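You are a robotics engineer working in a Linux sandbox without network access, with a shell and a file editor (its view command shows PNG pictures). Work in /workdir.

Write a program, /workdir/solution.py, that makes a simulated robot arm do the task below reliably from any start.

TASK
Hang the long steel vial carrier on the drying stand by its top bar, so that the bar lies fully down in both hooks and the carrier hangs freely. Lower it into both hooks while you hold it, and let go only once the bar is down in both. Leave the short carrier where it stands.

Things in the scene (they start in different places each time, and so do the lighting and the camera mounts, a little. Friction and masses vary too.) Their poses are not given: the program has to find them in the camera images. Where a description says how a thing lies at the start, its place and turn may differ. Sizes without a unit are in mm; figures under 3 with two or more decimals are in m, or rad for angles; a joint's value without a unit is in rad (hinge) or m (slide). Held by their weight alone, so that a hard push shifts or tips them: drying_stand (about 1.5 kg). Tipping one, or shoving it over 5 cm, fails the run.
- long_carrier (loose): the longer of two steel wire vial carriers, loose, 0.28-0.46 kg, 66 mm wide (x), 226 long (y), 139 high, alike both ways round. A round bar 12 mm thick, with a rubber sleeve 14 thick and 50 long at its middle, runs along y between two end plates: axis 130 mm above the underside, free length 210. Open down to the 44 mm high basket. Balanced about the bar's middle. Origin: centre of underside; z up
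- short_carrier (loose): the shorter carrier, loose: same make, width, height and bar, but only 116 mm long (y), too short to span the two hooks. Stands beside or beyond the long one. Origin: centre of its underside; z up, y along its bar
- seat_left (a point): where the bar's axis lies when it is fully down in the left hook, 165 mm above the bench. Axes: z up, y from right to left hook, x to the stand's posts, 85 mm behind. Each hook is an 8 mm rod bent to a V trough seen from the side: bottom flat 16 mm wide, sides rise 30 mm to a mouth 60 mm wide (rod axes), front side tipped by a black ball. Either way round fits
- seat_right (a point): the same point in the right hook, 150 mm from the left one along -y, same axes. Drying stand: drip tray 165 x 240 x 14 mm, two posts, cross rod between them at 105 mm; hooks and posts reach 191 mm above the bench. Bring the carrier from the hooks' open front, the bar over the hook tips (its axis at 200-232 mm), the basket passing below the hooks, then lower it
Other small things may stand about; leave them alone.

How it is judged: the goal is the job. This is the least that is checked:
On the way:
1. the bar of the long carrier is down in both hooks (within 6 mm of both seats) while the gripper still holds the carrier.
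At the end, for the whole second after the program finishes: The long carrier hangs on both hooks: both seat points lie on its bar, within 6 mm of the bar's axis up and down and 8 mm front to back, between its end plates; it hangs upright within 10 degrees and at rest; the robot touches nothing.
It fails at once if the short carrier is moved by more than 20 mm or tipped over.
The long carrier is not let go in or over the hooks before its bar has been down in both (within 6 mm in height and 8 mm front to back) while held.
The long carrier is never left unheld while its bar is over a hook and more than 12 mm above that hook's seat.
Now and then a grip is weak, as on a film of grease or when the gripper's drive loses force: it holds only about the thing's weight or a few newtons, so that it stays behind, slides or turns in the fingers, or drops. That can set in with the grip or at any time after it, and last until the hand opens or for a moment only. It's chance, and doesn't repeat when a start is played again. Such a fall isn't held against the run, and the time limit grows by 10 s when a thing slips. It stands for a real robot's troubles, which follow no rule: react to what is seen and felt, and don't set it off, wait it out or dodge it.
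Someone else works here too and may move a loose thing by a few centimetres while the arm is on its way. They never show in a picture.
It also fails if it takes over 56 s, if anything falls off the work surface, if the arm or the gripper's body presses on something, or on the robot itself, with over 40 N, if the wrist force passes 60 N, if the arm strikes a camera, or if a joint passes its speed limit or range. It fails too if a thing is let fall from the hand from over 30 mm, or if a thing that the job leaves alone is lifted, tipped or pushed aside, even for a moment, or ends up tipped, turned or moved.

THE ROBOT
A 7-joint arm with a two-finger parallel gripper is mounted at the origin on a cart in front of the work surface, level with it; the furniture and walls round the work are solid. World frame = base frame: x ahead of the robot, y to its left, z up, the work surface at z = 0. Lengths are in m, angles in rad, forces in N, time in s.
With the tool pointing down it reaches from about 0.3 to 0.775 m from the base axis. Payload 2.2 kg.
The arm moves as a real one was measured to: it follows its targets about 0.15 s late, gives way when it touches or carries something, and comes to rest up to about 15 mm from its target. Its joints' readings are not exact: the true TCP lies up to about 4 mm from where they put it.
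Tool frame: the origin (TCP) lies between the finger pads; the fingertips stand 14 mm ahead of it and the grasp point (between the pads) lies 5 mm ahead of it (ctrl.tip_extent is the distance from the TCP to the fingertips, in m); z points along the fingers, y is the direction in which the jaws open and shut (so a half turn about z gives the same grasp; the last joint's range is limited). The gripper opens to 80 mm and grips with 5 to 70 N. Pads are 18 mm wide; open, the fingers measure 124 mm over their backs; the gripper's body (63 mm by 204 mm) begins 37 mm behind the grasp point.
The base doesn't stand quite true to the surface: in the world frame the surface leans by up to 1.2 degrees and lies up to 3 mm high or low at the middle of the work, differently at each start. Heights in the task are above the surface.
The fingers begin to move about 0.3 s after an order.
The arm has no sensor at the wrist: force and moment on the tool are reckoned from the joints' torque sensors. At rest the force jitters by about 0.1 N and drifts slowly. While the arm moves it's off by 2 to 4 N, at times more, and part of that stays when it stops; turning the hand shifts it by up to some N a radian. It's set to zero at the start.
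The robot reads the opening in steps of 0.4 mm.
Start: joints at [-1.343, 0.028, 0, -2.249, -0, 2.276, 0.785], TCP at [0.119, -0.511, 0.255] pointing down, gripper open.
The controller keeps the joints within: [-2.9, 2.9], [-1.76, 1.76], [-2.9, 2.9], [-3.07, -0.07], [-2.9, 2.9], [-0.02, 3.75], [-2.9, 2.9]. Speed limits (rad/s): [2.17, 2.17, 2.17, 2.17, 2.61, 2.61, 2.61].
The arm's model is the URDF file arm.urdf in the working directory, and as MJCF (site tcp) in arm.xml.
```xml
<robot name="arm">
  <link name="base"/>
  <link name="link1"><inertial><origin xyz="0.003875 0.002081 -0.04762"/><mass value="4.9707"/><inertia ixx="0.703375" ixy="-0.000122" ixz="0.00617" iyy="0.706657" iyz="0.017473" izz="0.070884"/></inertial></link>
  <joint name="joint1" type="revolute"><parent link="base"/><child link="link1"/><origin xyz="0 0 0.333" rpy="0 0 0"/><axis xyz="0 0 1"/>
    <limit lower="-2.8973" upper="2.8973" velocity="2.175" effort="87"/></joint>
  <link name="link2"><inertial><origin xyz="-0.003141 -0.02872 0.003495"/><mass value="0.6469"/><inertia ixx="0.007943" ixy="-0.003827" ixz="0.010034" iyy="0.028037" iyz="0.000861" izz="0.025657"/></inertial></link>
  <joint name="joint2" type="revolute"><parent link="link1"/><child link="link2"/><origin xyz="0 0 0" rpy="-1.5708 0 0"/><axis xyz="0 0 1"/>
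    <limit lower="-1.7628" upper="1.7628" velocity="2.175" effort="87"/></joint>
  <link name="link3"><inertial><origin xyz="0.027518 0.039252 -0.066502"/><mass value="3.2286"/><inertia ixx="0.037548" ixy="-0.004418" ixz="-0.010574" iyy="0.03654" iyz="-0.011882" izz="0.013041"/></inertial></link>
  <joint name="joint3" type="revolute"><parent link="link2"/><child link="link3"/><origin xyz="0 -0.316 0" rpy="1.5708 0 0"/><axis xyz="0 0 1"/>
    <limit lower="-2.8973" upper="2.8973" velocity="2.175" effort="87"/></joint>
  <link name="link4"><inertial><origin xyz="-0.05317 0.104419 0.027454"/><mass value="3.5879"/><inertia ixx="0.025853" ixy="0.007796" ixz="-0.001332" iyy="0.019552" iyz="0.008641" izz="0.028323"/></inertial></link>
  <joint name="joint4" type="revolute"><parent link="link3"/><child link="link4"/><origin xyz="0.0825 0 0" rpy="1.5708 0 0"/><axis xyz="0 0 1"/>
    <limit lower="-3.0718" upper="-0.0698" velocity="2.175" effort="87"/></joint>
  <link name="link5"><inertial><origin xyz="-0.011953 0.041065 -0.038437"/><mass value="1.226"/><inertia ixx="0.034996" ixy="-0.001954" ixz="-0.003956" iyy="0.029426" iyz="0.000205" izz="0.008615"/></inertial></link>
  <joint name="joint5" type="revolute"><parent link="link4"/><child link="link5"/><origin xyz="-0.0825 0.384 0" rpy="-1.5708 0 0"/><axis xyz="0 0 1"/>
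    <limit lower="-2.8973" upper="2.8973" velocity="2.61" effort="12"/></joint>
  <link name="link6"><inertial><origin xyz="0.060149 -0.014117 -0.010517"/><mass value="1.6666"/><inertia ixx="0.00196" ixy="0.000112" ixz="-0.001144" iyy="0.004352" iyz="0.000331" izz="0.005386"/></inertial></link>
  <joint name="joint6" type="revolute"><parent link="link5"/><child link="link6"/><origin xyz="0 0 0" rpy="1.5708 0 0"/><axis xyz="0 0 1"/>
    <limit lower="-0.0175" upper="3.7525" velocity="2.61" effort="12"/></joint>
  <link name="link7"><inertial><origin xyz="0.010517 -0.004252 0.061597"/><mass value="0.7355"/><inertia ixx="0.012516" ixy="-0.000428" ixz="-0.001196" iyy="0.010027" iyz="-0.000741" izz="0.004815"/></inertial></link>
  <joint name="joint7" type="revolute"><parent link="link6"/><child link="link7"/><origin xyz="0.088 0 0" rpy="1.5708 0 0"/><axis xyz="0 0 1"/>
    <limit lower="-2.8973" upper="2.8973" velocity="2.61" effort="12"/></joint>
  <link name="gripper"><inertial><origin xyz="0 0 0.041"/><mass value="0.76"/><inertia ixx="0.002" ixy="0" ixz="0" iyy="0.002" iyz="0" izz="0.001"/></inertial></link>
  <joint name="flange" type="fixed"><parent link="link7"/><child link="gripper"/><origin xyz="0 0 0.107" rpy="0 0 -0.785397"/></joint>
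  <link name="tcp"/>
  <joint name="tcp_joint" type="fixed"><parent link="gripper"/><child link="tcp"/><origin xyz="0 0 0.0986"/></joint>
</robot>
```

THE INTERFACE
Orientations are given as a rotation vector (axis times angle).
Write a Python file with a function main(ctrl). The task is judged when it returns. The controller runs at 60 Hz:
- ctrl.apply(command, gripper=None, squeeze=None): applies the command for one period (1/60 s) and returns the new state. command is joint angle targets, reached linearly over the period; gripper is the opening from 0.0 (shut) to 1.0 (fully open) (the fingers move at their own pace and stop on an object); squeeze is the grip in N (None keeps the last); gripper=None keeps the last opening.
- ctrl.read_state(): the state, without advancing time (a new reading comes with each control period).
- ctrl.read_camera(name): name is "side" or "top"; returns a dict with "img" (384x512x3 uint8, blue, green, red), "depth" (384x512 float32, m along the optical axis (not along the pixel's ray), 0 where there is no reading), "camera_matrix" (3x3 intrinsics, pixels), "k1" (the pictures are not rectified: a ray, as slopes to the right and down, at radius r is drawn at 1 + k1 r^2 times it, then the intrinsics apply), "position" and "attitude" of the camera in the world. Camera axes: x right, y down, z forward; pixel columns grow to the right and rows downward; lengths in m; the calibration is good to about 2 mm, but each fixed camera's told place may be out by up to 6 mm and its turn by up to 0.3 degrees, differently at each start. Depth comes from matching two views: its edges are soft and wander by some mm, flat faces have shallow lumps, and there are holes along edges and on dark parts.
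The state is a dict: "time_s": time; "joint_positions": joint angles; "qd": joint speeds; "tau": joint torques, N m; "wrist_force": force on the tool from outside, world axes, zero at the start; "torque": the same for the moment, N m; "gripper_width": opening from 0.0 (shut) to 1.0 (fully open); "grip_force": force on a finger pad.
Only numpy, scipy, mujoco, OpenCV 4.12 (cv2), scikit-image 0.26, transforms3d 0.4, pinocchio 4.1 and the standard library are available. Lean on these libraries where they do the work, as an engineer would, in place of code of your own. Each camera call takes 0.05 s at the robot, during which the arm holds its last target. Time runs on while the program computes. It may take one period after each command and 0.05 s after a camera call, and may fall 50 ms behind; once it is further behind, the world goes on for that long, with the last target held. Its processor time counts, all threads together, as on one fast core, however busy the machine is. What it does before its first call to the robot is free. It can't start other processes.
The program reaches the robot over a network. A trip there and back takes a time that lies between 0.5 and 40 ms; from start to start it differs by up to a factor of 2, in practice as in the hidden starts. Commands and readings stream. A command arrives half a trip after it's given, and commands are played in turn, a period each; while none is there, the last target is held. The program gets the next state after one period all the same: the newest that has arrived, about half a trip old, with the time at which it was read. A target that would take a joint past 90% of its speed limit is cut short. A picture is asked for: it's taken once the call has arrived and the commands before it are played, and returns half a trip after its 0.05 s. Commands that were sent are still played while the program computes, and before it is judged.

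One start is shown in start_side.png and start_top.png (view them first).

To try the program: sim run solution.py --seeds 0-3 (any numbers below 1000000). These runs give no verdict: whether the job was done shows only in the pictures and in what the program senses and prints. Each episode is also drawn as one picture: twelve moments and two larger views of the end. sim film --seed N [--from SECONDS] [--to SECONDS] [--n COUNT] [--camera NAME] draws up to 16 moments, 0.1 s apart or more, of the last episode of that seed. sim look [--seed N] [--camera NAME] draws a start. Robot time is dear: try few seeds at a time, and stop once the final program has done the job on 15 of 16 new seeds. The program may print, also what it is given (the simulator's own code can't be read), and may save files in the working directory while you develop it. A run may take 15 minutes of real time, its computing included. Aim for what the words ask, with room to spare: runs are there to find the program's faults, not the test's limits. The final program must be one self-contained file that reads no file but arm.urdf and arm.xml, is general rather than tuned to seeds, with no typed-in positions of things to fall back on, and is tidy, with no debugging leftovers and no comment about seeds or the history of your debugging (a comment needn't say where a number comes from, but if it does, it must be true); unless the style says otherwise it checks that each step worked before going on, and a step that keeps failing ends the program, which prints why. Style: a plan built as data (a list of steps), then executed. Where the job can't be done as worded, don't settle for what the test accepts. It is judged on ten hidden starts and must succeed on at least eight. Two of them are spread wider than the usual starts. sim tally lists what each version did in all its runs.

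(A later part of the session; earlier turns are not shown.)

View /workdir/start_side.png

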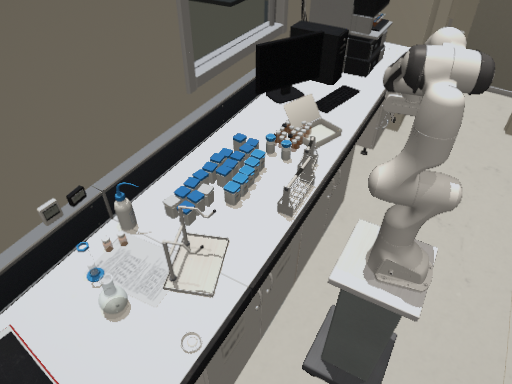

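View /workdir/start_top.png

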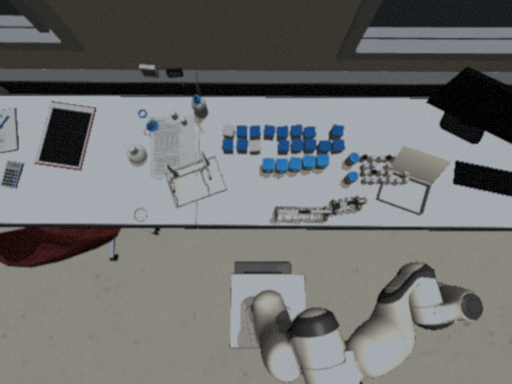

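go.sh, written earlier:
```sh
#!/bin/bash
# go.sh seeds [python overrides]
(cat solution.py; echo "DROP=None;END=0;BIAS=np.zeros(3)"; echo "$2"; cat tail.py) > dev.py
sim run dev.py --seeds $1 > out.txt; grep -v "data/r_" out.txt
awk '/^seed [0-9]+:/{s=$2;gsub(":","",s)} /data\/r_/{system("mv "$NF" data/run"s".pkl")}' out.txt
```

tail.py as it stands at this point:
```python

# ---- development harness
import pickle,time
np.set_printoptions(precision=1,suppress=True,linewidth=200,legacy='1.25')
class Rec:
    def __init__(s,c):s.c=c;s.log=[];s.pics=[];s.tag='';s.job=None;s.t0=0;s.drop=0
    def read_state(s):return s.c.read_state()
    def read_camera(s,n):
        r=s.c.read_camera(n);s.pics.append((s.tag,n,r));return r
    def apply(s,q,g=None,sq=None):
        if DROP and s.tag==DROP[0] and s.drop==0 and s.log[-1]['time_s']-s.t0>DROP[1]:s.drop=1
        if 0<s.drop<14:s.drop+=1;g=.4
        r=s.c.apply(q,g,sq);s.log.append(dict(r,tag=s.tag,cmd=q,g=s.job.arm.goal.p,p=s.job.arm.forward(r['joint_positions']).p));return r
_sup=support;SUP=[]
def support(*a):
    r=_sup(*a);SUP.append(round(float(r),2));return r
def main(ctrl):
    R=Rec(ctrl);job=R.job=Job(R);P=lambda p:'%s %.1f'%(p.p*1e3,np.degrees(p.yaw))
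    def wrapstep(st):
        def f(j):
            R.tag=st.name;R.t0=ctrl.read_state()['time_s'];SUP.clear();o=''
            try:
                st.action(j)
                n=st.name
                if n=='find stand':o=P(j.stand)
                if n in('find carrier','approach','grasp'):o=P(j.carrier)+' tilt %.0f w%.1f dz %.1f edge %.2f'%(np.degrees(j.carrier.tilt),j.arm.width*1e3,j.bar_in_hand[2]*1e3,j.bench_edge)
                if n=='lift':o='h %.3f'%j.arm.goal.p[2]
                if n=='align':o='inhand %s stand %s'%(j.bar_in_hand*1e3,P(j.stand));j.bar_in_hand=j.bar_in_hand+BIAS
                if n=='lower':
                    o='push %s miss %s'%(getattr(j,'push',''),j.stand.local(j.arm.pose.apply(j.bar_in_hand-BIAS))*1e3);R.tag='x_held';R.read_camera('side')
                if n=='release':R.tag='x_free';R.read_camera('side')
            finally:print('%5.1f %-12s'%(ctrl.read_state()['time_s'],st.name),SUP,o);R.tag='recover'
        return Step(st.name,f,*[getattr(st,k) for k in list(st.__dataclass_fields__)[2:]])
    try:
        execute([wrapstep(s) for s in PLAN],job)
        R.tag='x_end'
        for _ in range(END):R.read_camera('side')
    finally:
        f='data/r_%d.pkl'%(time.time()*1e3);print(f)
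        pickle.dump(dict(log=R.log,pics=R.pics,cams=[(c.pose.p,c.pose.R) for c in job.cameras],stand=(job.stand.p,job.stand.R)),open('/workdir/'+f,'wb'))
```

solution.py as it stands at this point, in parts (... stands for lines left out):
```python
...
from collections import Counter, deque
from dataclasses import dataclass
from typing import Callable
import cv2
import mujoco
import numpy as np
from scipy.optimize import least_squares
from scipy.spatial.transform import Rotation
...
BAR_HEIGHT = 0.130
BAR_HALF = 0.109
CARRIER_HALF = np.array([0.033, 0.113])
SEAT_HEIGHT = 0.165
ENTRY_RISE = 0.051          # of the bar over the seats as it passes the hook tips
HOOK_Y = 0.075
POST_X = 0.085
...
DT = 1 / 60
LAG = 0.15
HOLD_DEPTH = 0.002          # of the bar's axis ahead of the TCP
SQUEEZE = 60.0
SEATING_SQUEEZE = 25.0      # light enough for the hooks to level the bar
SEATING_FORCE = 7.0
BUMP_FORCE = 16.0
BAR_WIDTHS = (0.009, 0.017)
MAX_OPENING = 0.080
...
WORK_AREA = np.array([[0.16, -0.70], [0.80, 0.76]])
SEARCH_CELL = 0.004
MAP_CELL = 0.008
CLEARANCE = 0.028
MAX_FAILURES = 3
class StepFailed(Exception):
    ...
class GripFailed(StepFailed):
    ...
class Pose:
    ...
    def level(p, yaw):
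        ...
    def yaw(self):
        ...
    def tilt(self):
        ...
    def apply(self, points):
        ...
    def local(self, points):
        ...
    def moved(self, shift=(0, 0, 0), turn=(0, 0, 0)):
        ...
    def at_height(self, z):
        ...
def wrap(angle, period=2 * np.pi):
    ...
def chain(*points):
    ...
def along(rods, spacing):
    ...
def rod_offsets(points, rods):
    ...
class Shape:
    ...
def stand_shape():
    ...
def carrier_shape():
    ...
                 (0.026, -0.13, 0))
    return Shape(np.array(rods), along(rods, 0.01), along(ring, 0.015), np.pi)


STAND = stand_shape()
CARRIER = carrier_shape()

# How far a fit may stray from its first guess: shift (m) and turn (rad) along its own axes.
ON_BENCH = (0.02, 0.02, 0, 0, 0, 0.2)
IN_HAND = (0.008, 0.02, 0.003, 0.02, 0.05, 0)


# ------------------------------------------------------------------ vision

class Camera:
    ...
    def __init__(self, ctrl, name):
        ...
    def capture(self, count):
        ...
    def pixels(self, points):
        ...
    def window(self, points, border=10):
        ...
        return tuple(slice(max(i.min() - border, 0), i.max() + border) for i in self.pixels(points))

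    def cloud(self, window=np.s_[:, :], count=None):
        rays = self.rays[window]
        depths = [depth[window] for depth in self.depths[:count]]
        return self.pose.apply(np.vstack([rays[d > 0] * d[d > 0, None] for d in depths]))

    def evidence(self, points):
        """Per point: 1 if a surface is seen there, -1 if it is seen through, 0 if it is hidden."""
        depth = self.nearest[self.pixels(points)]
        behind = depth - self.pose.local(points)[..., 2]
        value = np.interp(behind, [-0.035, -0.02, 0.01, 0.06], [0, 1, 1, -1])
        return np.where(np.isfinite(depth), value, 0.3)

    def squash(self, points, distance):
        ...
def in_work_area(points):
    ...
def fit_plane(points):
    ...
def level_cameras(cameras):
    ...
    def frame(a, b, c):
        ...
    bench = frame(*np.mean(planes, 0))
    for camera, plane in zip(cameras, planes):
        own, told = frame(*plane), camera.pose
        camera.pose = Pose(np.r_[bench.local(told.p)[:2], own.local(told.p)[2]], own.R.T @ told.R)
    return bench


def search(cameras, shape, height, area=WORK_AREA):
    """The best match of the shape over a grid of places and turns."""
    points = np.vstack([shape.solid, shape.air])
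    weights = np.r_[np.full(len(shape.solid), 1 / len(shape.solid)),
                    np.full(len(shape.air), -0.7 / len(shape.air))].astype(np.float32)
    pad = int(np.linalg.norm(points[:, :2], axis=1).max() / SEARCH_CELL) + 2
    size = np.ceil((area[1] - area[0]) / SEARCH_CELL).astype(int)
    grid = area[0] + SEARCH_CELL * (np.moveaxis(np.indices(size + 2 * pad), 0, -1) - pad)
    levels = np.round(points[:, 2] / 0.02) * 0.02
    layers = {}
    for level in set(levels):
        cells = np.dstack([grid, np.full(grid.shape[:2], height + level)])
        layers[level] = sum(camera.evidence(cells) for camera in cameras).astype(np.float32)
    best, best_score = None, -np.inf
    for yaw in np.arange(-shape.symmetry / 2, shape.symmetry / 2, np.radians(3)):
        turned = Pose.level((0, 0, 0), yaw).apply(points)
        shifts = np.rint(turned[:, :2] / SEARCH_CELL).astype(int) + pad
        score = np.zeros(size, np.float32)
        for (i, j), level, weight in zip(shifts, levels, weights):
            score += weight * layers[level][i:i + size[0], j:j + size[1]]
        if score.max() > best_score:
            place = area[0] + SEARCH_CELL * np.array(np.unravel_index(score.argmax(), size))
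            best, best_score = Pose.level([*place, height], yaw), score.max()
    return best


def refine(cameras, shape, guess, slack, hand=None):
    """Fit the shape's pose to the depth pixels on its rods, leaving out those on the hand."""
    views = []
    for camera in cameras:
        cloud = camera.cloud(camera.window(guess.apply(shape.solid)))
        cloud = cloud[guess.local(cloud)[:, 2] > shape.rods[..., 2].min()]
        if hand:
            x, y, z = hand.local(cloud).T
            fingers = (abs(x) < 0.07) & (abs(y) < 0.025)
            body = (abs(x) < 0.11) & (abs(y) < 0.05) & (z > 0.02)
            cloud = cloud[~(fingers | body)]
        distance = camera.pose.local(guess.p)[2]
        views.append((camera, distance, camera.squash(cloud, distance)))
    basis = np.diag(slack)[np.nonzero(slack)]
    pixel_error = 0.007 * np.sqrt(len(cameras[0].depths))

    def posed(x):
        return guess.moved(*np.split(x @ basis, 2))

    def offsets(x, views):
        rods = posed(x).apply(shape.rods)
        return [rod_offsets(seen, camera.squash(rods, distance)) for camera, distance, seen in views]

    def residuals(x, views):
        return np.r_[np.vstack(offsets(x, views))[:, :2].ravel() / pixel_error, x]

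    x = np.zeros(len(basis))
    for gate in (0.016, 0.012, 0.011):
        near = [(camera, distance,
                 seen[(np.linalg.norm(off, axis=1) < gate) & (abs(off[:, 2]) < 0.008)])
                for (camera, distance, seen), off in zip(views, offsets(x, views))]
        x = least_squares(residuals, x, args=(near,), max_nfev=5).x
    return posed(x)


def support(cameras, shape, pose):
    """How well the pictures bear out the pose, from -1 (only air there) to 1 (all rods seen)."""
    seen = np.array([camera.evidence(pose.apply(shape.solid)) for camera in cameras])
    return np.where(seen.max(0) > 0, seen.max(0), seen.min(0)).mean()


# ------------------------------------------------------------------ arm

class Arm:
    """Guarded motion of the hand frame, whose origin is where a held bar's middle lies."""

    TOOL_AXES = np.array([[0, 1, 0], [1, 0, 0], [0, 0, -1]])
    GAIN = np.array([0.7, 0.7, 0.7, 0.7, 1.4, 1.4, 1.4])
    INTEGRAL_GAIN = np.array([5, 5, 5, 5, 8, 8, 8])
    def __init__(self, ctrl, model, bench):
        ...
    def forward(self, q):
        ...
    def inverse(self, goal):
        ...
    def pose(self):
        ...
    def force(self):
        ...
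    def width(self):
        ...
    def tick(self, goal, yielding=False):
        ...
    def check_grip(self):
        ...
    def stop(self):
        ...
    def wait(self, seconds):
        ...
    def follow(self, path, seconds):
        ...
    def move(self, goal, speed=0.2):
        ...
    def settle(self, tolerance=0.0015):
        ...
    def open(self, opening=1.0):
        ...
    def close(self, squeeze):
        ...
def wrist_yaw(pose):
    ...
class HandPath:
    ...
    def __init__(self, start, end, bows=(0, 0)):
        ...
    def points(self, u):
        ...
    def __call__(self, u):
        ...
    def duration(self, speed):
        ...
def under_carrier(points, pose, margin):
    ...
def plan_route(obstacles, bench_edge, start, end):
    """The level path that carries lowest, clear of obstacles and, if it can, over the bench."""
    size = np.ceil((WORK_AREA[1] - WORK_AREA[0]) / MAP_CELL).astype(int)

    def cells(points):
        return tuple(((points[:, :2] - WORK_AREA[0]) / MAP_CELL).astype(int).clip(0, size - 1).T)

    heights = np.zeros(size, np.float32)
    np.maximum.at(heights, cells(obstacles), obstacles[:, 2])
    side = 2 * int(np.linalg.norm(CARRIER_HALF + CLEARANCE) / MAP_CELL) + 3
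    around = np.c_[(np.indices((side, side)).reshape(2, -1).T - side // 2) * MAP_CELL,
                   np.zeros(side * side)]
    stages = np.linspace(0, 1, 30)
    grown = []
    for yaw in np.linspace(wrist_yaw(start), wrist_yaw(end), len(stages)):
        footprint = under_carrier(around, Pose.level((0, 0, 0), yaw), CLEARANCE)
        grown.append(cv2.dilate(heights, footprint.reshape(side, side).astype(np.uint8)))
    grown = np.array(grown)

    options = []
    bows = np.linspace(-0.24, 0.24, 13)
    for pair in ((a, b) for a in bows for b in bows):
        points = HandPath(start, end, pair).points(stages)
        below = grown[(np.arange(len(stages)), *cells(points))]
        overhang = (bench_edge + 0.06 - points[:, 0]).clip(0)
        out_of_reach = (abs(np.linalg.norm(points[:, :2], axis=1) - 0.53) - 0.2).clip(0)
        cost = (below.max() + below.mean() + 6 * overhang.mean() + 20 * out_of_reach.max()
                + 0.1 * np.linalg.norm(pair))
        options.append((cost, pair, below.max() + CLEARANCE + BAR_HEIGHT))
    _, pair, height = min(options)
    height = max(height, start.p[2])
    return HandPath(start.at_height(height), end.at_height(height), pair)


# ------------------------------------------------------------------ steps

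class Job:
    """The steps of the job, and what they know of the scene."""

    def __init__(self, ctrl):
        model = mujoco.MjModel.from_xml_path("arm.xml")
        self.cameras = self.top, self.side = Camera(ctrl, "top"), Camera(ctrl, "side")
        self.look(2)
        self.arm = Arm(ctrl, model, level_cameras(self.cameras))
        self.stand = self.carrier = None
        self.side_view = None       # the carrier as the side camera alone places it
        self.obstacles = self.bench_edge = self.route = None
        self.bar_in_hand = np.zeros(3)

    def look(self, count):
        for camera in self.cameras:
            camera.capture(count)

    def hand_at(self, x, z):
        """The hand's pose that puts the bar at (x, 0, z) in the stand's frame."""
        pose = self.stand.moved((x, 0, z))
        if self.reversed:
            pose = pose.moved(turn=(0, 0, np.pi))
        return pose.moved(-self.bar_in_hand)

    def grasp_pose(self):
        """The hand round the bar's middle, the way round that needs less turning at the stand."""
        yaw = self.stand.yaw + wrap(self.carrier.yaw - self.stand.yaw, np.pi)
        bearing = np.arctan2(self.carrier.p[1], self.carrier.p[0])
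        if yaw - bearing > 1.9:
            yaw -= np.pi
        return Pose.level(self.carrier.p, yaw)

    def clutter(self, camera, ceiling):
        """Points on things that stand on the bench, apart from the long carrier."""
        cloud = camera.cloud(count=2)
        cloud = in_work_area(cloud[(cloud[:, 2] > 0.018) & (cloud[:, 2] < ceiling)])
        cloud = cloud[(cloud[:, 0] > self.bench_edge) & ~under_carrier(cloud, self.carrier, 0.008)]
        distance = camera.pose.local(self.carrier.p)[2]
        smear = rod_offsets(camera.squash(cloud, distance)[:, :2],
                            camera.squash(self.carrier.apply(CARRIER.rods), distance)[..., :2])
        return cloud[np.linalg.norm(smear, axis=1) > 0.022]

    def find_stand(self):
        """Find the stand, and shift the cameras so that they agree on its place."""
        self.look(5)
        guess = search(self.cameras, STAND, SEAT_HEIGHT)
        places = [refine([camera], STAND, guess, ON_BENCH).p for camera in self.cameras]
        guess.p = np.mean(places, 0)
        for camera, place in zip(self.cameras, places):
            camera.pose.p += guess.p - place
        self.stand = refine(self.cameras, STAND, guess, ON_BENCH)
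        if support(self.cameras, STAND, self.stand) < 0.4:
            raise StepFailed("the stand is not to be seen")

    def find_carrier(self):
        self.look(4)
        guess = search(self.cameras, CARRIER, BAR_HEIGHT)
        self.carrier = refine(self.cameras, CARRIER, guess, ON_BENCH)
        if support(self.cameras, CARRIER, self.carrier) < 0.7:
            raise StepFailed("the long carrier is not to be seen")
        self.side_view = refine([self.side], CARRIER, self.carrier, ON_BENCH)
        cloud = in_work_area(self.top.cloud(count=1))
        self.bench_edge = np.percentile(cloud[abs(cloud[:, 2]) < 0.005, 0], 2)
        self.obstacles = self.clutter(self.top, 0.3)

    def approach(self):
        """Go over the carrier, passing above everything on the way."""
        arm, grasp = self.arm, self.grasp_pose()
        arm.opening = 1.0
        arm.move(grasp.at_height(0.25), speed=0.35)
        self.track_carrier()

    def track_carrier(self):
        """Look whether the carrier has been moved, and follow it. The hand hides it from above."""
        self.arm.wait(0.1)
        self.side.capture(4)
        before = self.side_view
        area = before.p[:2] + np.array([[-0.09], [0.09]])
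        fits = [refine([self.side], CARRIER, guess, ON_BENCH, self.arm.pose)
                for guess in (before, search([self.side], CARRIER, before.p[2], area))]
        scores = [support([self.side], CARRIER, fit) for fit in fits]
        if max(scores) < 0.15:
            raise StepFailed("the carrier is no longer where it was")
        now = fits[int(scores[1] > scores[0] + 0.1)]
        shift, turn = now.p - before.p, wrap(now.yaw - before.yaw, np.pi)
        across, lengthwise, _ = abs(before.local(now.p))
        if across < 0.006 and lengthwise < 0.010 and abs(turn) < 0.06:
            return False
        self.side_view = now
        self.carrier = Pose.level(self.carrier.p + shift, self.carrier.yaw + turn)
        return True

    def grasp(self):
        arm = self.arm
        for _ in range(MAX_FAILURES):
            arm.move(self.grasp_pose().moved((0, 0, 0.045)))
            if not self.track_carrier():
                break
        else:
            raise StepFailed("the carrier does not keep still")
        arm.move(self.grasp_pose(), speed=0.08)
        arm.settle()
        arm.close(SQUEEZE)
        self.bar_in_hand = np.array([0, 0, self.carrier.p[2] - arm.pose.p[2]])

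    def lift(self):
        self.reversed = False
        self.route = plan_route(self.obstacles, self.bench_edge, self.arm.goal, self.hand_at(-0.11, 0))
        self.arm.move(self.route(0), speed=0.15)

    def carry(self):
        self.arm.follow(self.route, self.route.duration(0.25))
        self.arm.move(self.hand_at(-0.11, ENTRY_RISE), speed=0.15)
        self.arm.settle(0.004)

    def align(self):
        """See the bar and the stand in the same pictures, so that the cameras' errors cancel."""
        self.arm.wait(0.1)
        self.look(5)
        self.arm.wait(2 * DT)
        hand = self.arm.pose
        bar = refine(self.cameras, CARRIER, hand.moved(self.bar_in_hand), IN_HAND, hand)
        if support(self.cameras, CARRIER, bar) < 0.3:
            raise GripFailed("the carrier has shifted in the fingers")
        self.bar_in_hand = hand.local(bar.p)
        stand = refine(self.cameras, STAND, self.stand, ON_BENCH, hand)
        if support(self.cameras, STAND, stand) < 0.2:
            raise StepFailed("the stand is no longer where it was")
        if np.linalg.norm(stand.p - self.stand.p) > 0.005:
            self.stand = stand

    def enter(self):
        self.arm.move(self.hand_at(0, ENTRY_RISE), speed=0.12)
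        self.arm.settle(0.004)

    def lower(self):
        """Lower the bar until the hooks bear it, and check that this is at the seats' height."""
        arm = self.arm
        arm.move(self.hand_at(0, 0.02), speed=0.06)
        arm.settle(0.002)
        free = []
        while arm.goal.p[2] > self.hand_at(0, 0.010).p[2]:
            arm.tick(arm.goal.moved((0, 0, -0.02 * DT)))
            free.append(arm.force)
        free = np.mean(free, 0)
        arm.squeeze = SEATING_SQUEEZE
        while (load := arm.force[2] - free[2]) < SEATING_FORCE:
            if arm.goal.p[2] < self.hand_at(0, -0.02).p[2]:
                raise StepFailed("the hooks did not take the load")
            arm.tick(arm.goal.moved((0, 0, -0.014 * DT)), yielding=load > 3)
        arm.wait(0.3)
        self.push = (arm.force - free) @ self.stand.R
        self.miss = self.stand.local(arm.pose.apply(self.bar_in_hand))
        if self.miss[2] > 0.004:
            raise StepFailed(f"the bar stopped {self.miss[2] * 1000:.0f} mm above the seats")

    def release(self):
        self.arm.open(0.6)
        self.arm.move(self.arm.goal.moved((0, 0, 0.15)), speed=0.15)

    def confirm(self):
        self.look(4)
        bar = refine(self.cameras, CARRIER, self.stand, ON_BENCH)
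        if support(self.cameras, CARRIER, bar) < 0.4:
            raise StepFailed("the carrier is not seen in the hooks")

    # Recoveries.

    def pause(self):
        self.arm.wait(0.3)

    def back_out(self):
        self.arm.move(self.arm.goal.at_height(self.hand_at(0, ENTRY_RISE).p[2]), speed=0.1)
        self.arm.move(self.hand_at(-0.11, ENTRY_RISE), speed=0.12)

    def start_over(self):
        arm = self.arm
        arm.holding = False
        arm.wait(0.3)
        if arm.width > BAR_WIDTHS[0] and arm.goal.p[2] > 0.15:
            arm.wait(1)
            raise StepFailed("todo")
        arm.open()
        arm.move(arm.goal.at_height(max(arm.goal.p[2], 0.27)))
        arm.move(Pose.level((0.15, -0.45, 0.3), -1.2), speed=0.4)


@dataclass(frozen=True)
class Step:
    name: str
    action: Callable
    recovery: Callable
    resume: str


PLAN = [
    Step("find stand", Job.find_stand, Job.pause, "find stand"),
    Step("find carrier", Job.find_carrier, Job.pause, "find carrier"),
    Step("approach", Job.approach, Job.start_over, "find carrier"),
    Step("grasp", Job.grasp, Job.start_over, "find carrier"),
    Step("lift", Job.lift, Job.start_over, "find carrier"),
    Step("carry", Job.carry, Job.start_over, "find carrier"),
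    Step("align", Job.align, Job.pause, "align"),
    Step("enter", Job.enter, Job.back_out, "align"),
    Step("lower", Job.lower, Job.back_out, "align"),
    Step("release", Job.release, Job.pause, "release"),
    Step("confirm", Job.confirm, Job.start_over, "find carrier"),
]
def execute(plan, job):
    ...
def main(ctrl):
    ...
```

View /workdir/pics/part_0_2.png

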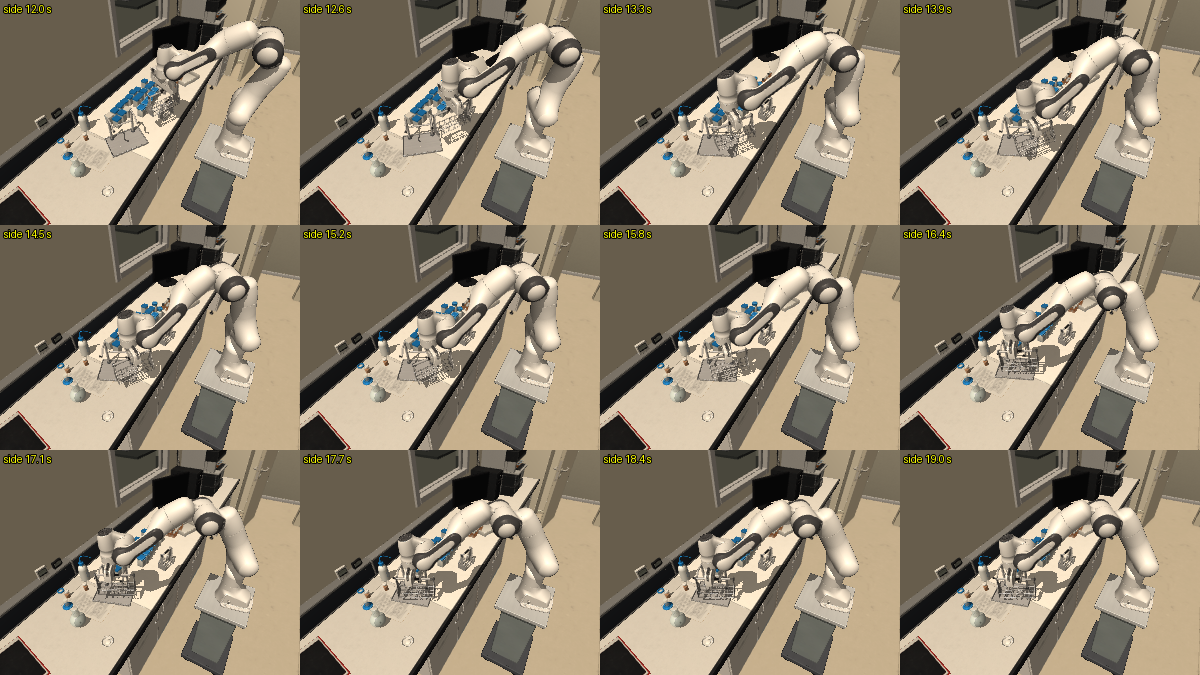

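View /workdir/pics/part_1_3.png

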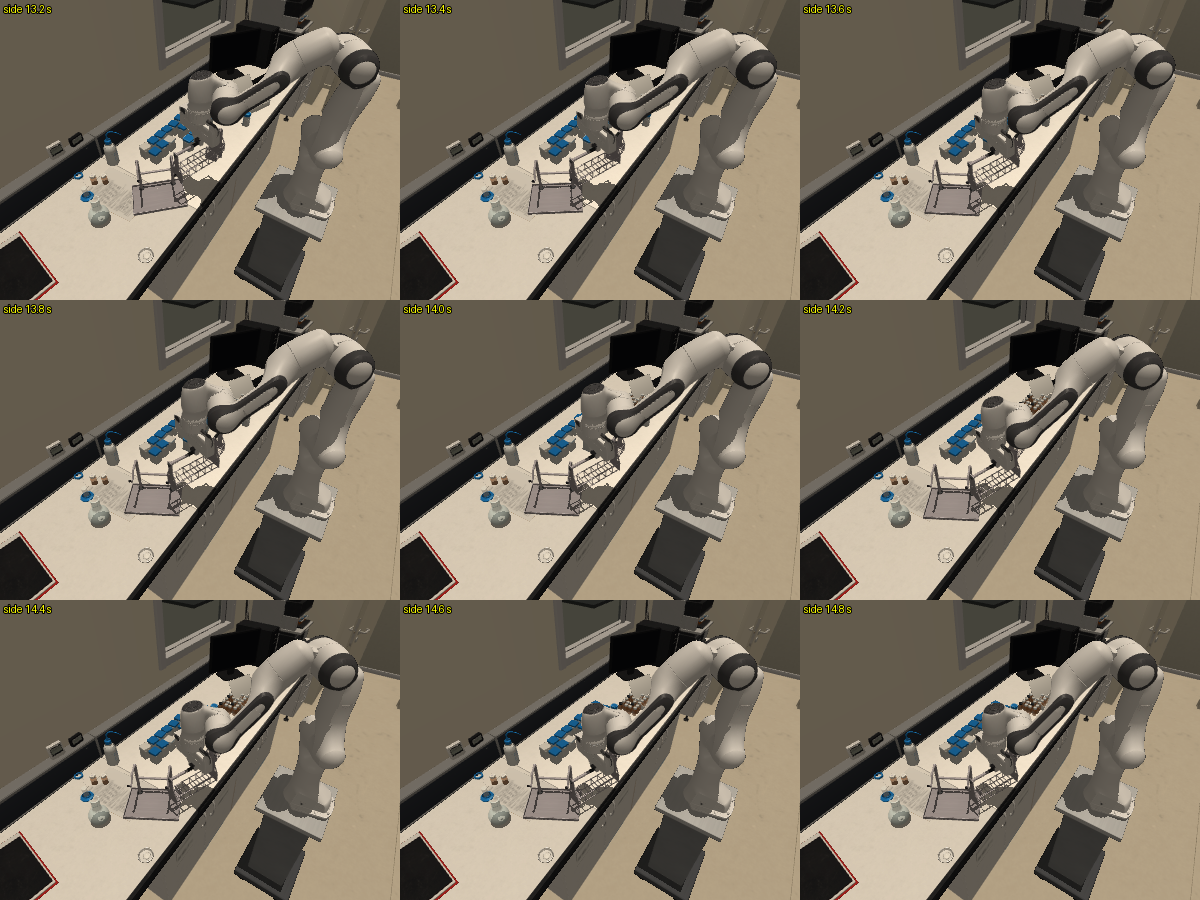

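```bash
cd /workdir; cat > ed.py <<'E'
import re
class Ed:
    def __init__(s,f='solution.py'):s.f=f;s.t=open(f).read()
    def rep(s,a,b):
        assert s.t.count(a)==1,(s.t.count(a),a);s.t=s.t.replace(a,b)
    def span(s,a,b,new):
        assert s.t.count(a)==1,a;i=s.t.index(a);j=s.t.index(b,i+1);s.t=s.t[:i]+new+s.t[j:]
    def save(s):open(s.f,'w').write(s.t)
E
python3 - <<'E'
from ed import Ed
e=Ed()
e.rep('''
# How far a fit may''','''
# Boxes (lower and upper corner) that enclose the hand and the carrier in their own frames.
HAND_BOXES = np.array([[(-0.11, -0.04, 0.028), (0.11, 0.04, 0.2)],
                       [(-0.068, -0.018, -0.016), (0.068, 0.018, 0.03)]])
CARRIER_BOXES = np.array([[(-0.013, -0.12, -0.013), (0.013, 0.12, 0.015)],
                          [(-0.024, 0.098, -0.09), (0.024, 0.122, 0.015)],
                          [(-0.024, -0.122, -0.09), (0.024, -0.098, 0.015)],
                          [(-0.042, -0.122, -0.135), (0.042, 0.122, -0.08)]])

# How far a fit may''')
e.rep('''    def evidence(self''','''    def hide(self, pose, boxes):
        """Blank the pixels that see into or through the boxes."""
        window = self.window(pose.p[None], border=85)
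        rays = self.rays[window] @ (self.pose.R.T @ pose.R)
        for box in boxes - pose.local(self.pose.p):
            first, second = box[0] / rays, box[1] / rays
            entry, leave = np.minimum(first, second).max(-1), np.maximum(first, second).min(-1)
            hidden = (entry < leave) & (self.nearest[window] > entry)
            self.nearest[window][hidden] = 0
            self.depths[(..., *window)][:, hidden] = 0

    def evidence(self''')
e.rep('''slack, hand=None):
    """Fit the shape's pose to the depth pixels on its rods, leaving out those on the hand."""''','''slack):
    """Fit the shape's pose to the depth pixels on its rods."""''')
e.span("        if hand:\n","        distance = camera.pose.local(guess.p)","")
e.span("    return np.where(seen.max(0) > 0","# ------------------------------------------------------------------ arm",'''    seen = np.where(seen.max(0) > 0, seen.max(0), seen.min(0))
    return seen.sum() / max(np.count_nonzero(seen), 0.4 * len(seen))


def track(cameras, shape, before):
    """The pose of a thing that may have been moved by some centimetres; None if it is gone."""
    area = before.p[:2] + np.array([[-0.08], [0.08]])
    fits = [refine(cameras, shape, guess, ON_BENCH)
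            for guess in (before, search(cameras, shape, before.p[2], area, before.yaw))]
    scores = [support(cameras, shape, fit) for fit in fits]
    best = int(scores[1] > scores[0] + 0.1)
    return fits[best] if scores[best] > 0.15 else None


''')
e.rep('''area=WORK_AREA):
    """The best match of the shape over a grid of places and turns."""''','''area=WORK_AREA, near_yaw=None):
    """The best match of the shape over a grid of places and turns."""''')
e.rep("    for yaw in np.arange(-shape.symmetry / 2, shape.symmetry / 2, np.radians(3)):",'''    middle, spread = (0, shape.symmetry / 2) if near_yaw is None else (near_yaw, np.pi / 4)
    for yaw in middle + np.arange(-spread, spread, np.radians(3)):''')
e.span("        self.side.capture(4)","        shift, turn = now.p",'''        self.side.capture(4)
        self.side.hide(self.arm.pose, HAND_BOXES)
        before = self.side_view
        now = track([self.side], CARRIER, before)
        if now is None:
            raise StepFailed("the carrier is no longer where it was")
''')
e.rep("        self.route = plan_route(self.obstacles,","        obstacles = np.vstack([self.obstacles, self.stand.apply(STAND.solid + (-0.006, 0, 0.006))])\n        self.route = plan_route(obstacles,")
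e.rep("        bar = refine(self.cameras, CARRIER, hand.moved(self.bar_in_hand), IN_HAND, hand)",'''        for camera in self.cameras:
            camera.hide(hand, HAND_BOXES)
        bar = refine(self.cameras, CARRIER, hand.moved(self.bar_in_hand), IN_HAND)''')
e.span("        stand = refine(self.cameras, STAND, self.stand","            raise StepFailed(\"the stand is no",'''        for camera in self.cameras:
            camera.hide(bar, CARRIER_BOXES)
        stand = self.seen = track(self.cameras, STAND, self.stand)
        if stand is None:
''')
e.rep('''    Step("lower"''','''    Step("align again", Job.align, Job.back_out, "align"),
    Step("lower"''')
e.save()
e=Ed('tail.py')
e.rep("if n=='align':o='inhand %s stand %s'%(j.bar_in_hand*1e3,P(j.stand));j.bar_in_hand=j.bar_in_hand+BIAS","if n[:5]=='align':o='inhand %s stand %s'%(j.bar_in_hand*1e3,P(getattr(j,'seen',j.stand)));j.bar_in_hand=j.bar_in_hand+BIAS*(n!='align')")
e.rep("pics=R.pics,","pics=[(t,n,dict(r,img=cv2.imencode('.png',r['img'])[1],depth=(r['depth'].clip(0,6)*1e4).astype(np.uint16))) for t,n,r in R.pics[-75:]],")
e.save()
E
./go.sh 2-3 END=20
cat > ld.py <<'E'
import pickle,cv2,numpy as np
def load(s):
    d=pickle.load(open(f'data/run{s}.pkl','rb'))
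    for t,n,r in d['pics']:r['img']=cv2.imdecode(r['img'],1);r['depth']=r['depth'].astype(np.float32)/1e4
    return d
def centre(d,r,k=1):
    p,R=d['cams'][k];l=(d['stand'][0]-p)@R;return np.rint(l[:2]/l[2]*r['camera_matrix'][0,0]+r['camera_matrix'][:2,2]).astype(int)
E
cat > ends.py <<'E'
import sys;from ld import *
T=[]
for s in sys.argv[1:]:
    d=load(s);g=lambda k:[r for t,n,r in d['pics'] if t==k and n=='side']
    if not g('x_free'):continue
    u,v=centre(d,g('x_free')[-1]);cr=lambda r:r['img'][v-35:v+65,u-45:u+50]
    im=np.hstack([cv2.resize(cr(r),None,fx=5,fy=5,interpolation=cv2.INTER_CUBIC) for r in (g('x_held')[-1],[r for t,n,r in d['pics'] if n=='side'][-1])]);cv2.putText(im,s,(5,30),0,1,(0,0,255),2);T.append(im)
    E=[cr(r).astype(int) for r in g('x_end')];print(s,[int((abs(e-E[-1]).max(2)>20).sum()) for e in E])
if len(T)%2:T.append(T[0]*0)
cv2.imwrite('a.png',np.vstack([np.hstack(T[i:i+2]) for i in range(0,len(T),2)]))
E
python3 ends.py 2 3
```

View /workdir/a.png

```text
seed 2: ran (27.29 s, 1.53 s of it while the program computed)
  peaks (forces smoothed over 0.04 s; joint_speed as a share of its limit): {'wrist_N': 6.22, 'joint_speed': 0.45}; upsets: ['drying_stand was moved 19 mm at 16.3 s']
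  printed:
      1.6 find stand   [0.53] [561.8 291.7 165. ] -33.1
      2.3 find carrier [0.96] [ 497.9 -317.6  130. ] -14.6 tilt 0 w79.8 dz 0.0 edge 0.36
      5.3 approach     [0.75, 0.74] [ 497.9 -317.6  130. ] -14.6 tilt 0 w79.8 dz 0.0 edge 0.36
      8.9 grasp        [0.73, 0.73] [ 497.9 -317.6  130. ] -14.6 tilt 0 w12.8 dz 0.2 edge 0.36
     10.3 lift         [] h 0.295
     14.4 carry        [] 
     15.4 align        [0.78, 0.67, 0.67] inhand [-1.2  1.9  5.6] stand [560.7 291.7 165. ] -33.4
     17.1 enter        [] 
     18.1 align again  [0.59, 0.52, 0.54] inhand [-1.3  5.8  4.6] stand [578.3 284.  165. ] -33.9
     21.5 lower        [] push [-2.  -1.4  8.5] miss [0.6 1.3 0.8]
     23.5 release      [] 
     24.1 confirm      [0.62] 
    The long carrier hangs in both hooks.
seed 3: ran (28.27 s, 1.58 s of it while the program computed)
  peaks (forces smoothed over 0.04 s; joint_speed as a share of its limit): {'wrist_N': 5.44, 'joint_speed': 0.46}; upsets: ['drying_stand was moved 25 mm at 15.2 s']
  printed:
      1.6 find stand   [0.43] [505.4 244.7 165. ] -19.4
      2.4 find carrier [0.95] [ 553.  -268.3  130. ] 12.7 tilt 0 w79.8 dz 0.0 edge 0.36
      5.7 approach     [0.85, 0.85] [ 553.  -268.3  130. ] 12.7 tilt 0 w79.8 dz 0.0 edge 0.36
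     10.2 grasp        [0.85, 0.76, 0.72, 0.71] [ 553. -257.  130.] 14.8 tilt 0 w12.4 dz -0.4 edge 0.36
     11.9 lift         [] h 0.349
     15.9 carry        [] 
     17.0 align        [0.85, 0.38, 0.38] inhand [-1.6 -3.9  0.1] stand [492.6 266.1 165. ] -18.4
     18.2 enter        [] 
     19.2 align again  [0.93, 0.49, 0.49] inhand [-0.7 -6.4  0. ] stand [493.  267.3 165. ] -19.1
     22.2 lower        [] push [-1.1 -1.6  9.7] miss [0.1 0.7 2.6]
     24.2 release      [] 
     24.8 confirm      [0.98] 
    The long carrier hangs in both hooks.
seed 2 drawn, picture: /workdir/pics/film_23_2.png
seed 3 drawn, picture: /workdir/pics/film_23_3.png
2 run
2 [532, 41, 438, 555, 391, 93, 517, 697, 680, 462, 0, 359, 456, 270, 112, 507, 632, 591, 402, 0]
3 [14, 5, 0, 0, 0, 0, 0, 0, 0, 0, 0, 0, 0, 0, 0, 0, 0, 0, 0, 0]
```

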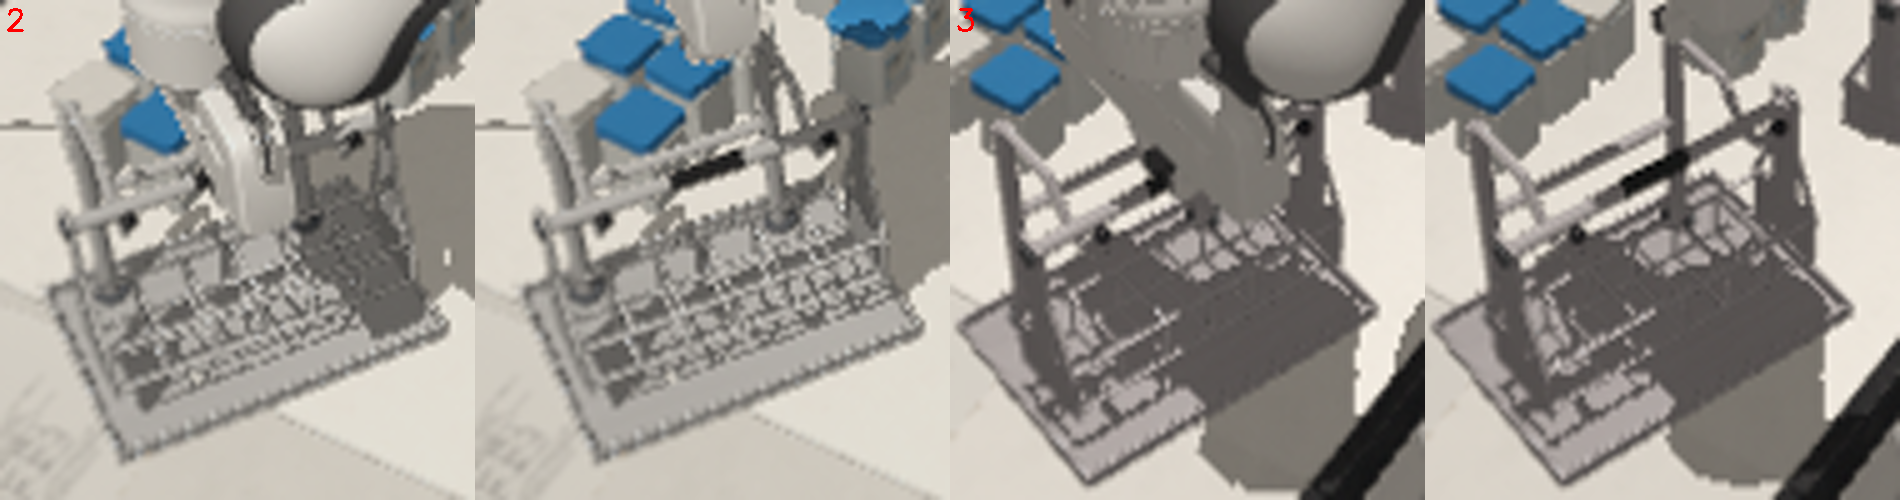

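```bash
cd /workdir; cat > swing.py <<'E'
import sys;from ld import *
np.set_printoptions(precision=2,suppress=True,linewidth=220)
for s in sys.argv[1:]:
    d=load(s);E=[r for t,n,r in d['pics'] if t in('x_end',) and n=='side']
    u,v=centre(d,E[0]);G=[cv2.GaussianBlur(cv2.cvtColor(r['img'][v-35:v+65,u-45:u+50],6).astype(np.float32),(0,0),1.) for r in E]
    X=np.array(G).reshape(len(G),-1);M=X.mean(0);U,S,V=np.linalg.svd(X-M,full_matrices=False)
    m=(abs(V[0])>.3*abs(V[0]).max());gy,gx=np.gradient(M.reshape(G[0].shape));A=np.c_[gx.ravel(),gy.ravel()][m]
    f=np.linalg.lstsq(A,(X-M)[:,m].T,rcond=None)[0];print(s,f)
E
python3 swing.py 2 3; python3 - <<'E'
from ld import *
np.set_printoptions(precision=1,suppress=True,linewidth=200,sign=' ',floatmode='fixed')
for l in [l for l in load(2)['log'] if l['tag'] in('grasp','lower','release')][::6]:print('%5.1f %6s'%(l['time_s'],l['tag']),'z%.1f'%(l['p'][2]*1e3),(l['p']-l['g'])*1e3,'F',l['wrist_force'],'w%.1f %.0f'%(l['gripper_width']*80,l['grip_force']))
E
```

```text
2 [[ 0.31 -0.16 -0.38 -0.46 -0.32 -0.14  0.3   0.46  0.41  0.26 -0.17 -0.29 -0.39 -0.31 -0.12  0.28  0.39  0.35  0.18 -0.18]
 [ 0.29 -0.08 -0.41 -0.44 -0.43 -0.05  0.28  0.47  0.47  0.21 -0.12 -0.43 -0.41 -0.33 -0.03  0.28  0.4   0.35  0.12 -0.14]]
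3 [[ 0.06  0.04 -0.01 -0.   -0.   -0.01 -0.   -0.01 -0.01 -0.01 -0.01 -0.01 -0.   -0.   -0.   -0.01 -0.   -0.01 -0.   -0.01]
 [ 0.04 -0.04  0.    0.    0.   -0.   -0.   -0.    0.    0.   -0.    0.    0.   -0.   -0.   -0.   -0.    0.    0.    0.  ]]
  5.3  grasp z247.7 [-4.1 -2.5 -2.1] F [-1.7  1.4  0.0] w79.8 0
  5.4  grasp z247.7 [-4.1 -2.4  3.2] F [-2.4  1.0  0.4] w79.8 0
  5.5  grasp z246.8 [-3.2 -0.9 14.7] F [-3.0  0.4  1.7] w79.8 0
  5.6  grasp z241.1 [-2.3  1.9 25.7] F [-2.3  1.0  1.4] w79.8 0
  5.7  grasp z225.4 [-2.0  2.7 27.3] F [-1.0  1.4  3.9] w79.8 0
  5.8  grasp z198.8 [-5.0  3.7 14.8] F [-2.3  1.5  0.6] w79.8 0
  5.9  grasp z174.5 [-6.2  3.6 -1.5] F [-2.4  2.5 -1.0] w79.8 0
  6.0  grasp z165.1 [-3.1  1.0 -9.9] F [-2.8  1.3 -0.7] w79.8 0
  6.4  grasp z171.3 [ 0.5 -0.9 -3.4] F [-0.7 -0.2 -2.2] w79.8 0
  6.5  grasp z170.7 [ 0.0 -0.5 -1.0] F [-2.4  0.0 -1.6] w79.8 0
  6.6  grasp z168.3 [-2.0  1.1  2.0] F [-1.3  0.5 -0.2] w79.8 0
  6.7  grasp z166.4 [-3.5  2.3  7.2] F [-1.4  0.9  0.6] w79.8 0
  6.8  grasp z164.2 [-2.5  1.5 13.0] F [ 0.0  0.7  1.5] w79.8 0
  6.9  grasp z156.4 [-2.4  1.1 13.1] F [-1.9  1.8  2.8] w79.8 0
  7.0  grasp z143.7 [-2.9  1.3  7.1] F [-1.4  0.4  1.7] w79.8 0
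  7.1  grasp z132.2 [-3.1  1.7  0.2] F [-2.7  0.2 -0.8] w79.8 0
  7.2  grasp z127.3 [-2.7  1.6 -2.8] F [-2.2  1.6  1.0] w79.8 0
  7.3  grasp z129.0 [-0.8  0.4 -1.0] F [-3.8  1.9  0.4] w79.8 0
  7.4  grasp z131.4 [ 1.7 -1.1  1.4] F [-2.3  3.4 -0.9] w79.8 0
  7.5  grasp z131.7 [ 2.0 -1.2  1.7] F [-2.7  2.8 -1.4] w79.8 0
  7.6  grasp z131.5 [ 1.8 -1.0  1.5] F [-3.5  2.1 -0.6] w79.8 0
  7.7  grasp z130.7 [ 1.0 -0.5  0.7] F [-1.9  1.1 -1.3] w79.8 0
  7.8  grasp z130.0 [ 0.3 -0.1 -0.0] F [-1.9  0.8 -0.7] w79.8 0
  7.9  grasp z129.9 [ 0.2 -0.0 -0.1] F [-1.6  1.1 -0.8] w79.8 0
  8.0  grasp z129.9 [ 0.2 -0.0 -0.1] F [-1.6  0.8 -0.7] w79.8 0
  8.1  grasp z129.9 [ 0.2 -0.0 -0.1] F [-1.5  1.1 -0.5] w79.5 0
  8.2  grasp z129.9 [ 0.2 -0.0 -0.1] F [-1.6  0.8 -0.4] w72.4 0
  8.3  grasp z129.9 [ 0.2 -0.0 -0.1] F [-2.0  0.9 -0.5] w62.8 0
  8.4  grasp z129.9 [ 0.2 -0.0 -0.1] F [-1.9  1.0 -0.6] w52.9 0
  8.5  grasp z129.9 [ 0.2 -0.0 -0.1] F [-1.4  0.8 -0.5] w42.9 0
  8.6  grasp z129.9 [ 0.2 -0.0 -0.1] F [-1.5  0.6 -0.6] w33.0 0
  8.7  grasp z129.9 [ 0.2 -0.0 -0.1] F [-2.2  0.8  0.7] w23.1 1
  8.8  grasp z129.9 [ 0.2 -0.0 -0.1] F [-1.6  0.3 -0.6] w13.1 29
  8.9  grasp z129.8 [ 0.1  0.0 -0.2] F [-1.3  0.5  0.3] w12.8 60
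 18.1  lower z209.9 [ 1.8 -0.1 -0.3] F [-1.1  1.0 -4.2] w12.8 60
 18.2  lower z209.9 [ 1.0  0.5  1.2] F [-1.1  1.3 -4.1] w12.8 60
 18.3  lower z209.9 [-0.5  1.7  4.4] F [-1.0  1.4 -3.9] w12.8 60
 18.4  lower z209.9 [-2.7  3.2  8.9] F [-0.9  1.9 -3.2] w12.8 60
 18.5  lower z208.1 [-5.0  3.7 12.3] F [-2.0  2.3 -2.5] w12.8 60
 18.6  lower z201.7 [-5.3  2.3 11.1] F [-3.5  2.9 -2.0] w12.8 60
 18.7  lower z191.4 [-4.4  0.2  5.5] F [-0.5  1.5 -2.3] w12.8 60
 18.8  lower z181.9 [-4.2 -1.6 -0.7] F [-1.0  1.9 -2.4] w12.8 60
 18.9  lower z178.4 [-4.1 -1.3 -2.2] F [-2.3  1.7 -4.6] w12.8 60
 19.0  lower z181.5 [-1.4  0.5  1.1] F [-2.9  1.6 -4.8] w12.8 60
 19.1  lower z184.8 [ 1.4  1.8  4.3] F [-2.1  1.2 -5.0] w12.8 60
 19.2  lower z184.2 [ 1.6  1.4  3.8] F [-2.5  1.8 -5.5] w12.8 60
 19.3  lower z181.0 [ 1.2  0.4  0.5] F [-0.9  1.4 -2.4] w12.8 60
 19.4  lower z177.9 [ 0.7 -0.3 -1.9] F [-0.1  0.7 -4.1] w12.8 60
 19.5  lower z177.6 [ 0.4  0.1 -0.2] F [-0.2  1.4 -4.0] w12.8 60
 19.6  lower z177.6 [ 0.1  0.8  1.8] F [-2.5  1.2 -3.3] w12.8 60
 19.7  lower z177.6 [ 0.1  0.8  3.8] F [-2.4  0.9 -3.5] w12.8 60
 19.8  lower z177.6 [ 0.5  0.3  5.8] F [-1.2  1.1 -2.8] w12.8 60
 19.9  lower z176.0 [ 1.2 -0.0  6.1] F [-1.3  0.9 -3.0] w12.8 60
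 20.0  lower z171.7 [ 0.8 -0.2  3.2] F [-1.3  1.3 -3.6] w13.1 25
 20.1  lower z166.7 [-0.7 -0.2 -0.4] F [-2.0 -0.0 -3.7] w13.1 25
 20.2  lower z164.3 [-1.3 -0.3 -1.4] F [-2.1  1.3 -3.9] w13.1 25
 20.3  lower z164.6 [-0.8 -0.0  0.3] F [-2.0  0.4 -3.6] w13.1 25
 20.4  lower z165.0 [ 0.1  0.4  2.1] F [-1.7  0.8 -4.3] w13.1 25
 20.5  lower z165.0 [ 0.2  0.4  3.5] F [-1.5  0.6 -4.3] w13.1 25
 20.6  lower z164.4 [ 0.0  0.3  4.3] F [-1.4  0.8 -4.1] w13.1 25
 20.7  lower z162.1 [-0.5  0.0  3.4] F [-0.9  1.2 -2.3] w13.1 25
 20.8  lower z161.6 [ 0.1  0.3  4.3] F [-2.5  0.5 -0.1] w13.1 25
 20.9  lower z161.5 [ 0.6  0.5  5.6] F [-2.9  0.2  1.2] w13.1 25
 21.0  lower z161.4 [ 0.9  0.7  7.0] F [-3.1  0.6  2.3] w13.1 25
 21.1  lower z161.4 [ 1.0  0.7  8.3] F [-3.1  1.4  3.3] w13.1 25
 21.2  lower z161.3 [ 1.1  0.7  9.1] F [-4.0  1.0  4.8] w13.1 25
 21.3  lower z161.2 [ 1.2  0.8  9.1] F [-4.1  1.0  5.3] w13.1 25
 21.4  lower z161.2 [ 1.2  0.8  9.1] F [-3.8  1.0  5.0] w13.1 25
 21.6 release z161.2 [ 1.2  0.8  9.1] F [-3.8  1.0  5.1] w13.1 25
 21.6 release z161.2 [ 1.2  0.8  9.1] F [-3.9  0.9  5.1] w13.1 25
 21.8 release z161.2 [ 1.3  0.8  9.1] F [-4.0  1.0  5.1] w13.1 25
 21.9 release z161.2 [ 1.3  0.8  9.1] F [-3.6  0.7  4.5] w13.5 6
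 21.9 release z159.0 [ 1.3  0.8  6.9] F [-0.7  0.2  1.1] w20.9 0
 22.1 release z155.5 [ 1.4  0.8  3.3] F [-1.2  0.3 -0.5] w30.5 0
 22.1 release z154.0 [ 1.5  0.8  1.8] F [-1.5  2.0  1.8] w40.4 0
 22.2 release z154.0 [ 1.7  0.9  0.4] F [-1.3  2.2  1.9] w46.8 0
 22.4 release z154.0 [ 1.6  0.9 -5.4] F [-1.2  1.9  1.8] w47.9 0
 22.4 release z154.1 [  1.7   0.9 -15.0] F [-1.3  1.3  1.3] w47.9 0
 22.6 release z157.4 [  2.0   1.1 -24.6] F [-0.6  0.1 -2.7] w47.9 0
 22.6 release z170.4 [  2.4   1.5 -27.3] F [-3.0  2.1 -3.4] w47.9 0
 22.8 release z192.9 [  3.4   2.3 -22.3] F [-0.4  0.2 -1.0] w47.9 0
 22.9 release z215.2 [  1.9   1.4 -17.9] F [-1.6  1.5 -2.1] w47.9 0
 22.9 release z231.0 [ -1.3  -0.5 -19.9] F [-1.1  1.7 -1.6] w47.9 0
 23.1 release z243.8 [ -0.8  -0.4 -23.4] F [-4.0 -0.2 -2.2] w47.9 0
 23.1 release z259.3 [  1.4   0.7 -21.9] F [-2.0  0.8 -2.3] w47.9 0
 23.2 release z277.3 [  1.8   1.1 -14.8] F [-1.0  2.4 -0.9] w47.9 0
 23.4 release z293.1 [ 1.1  0.7 -6.0] F [-1.4  1.9 -0.5] w47.9 0
 23.4 release z301.9 [ 0.9  0.3 -0.2] F [-1.7 -0.0 -0.4] w47.9 0
```

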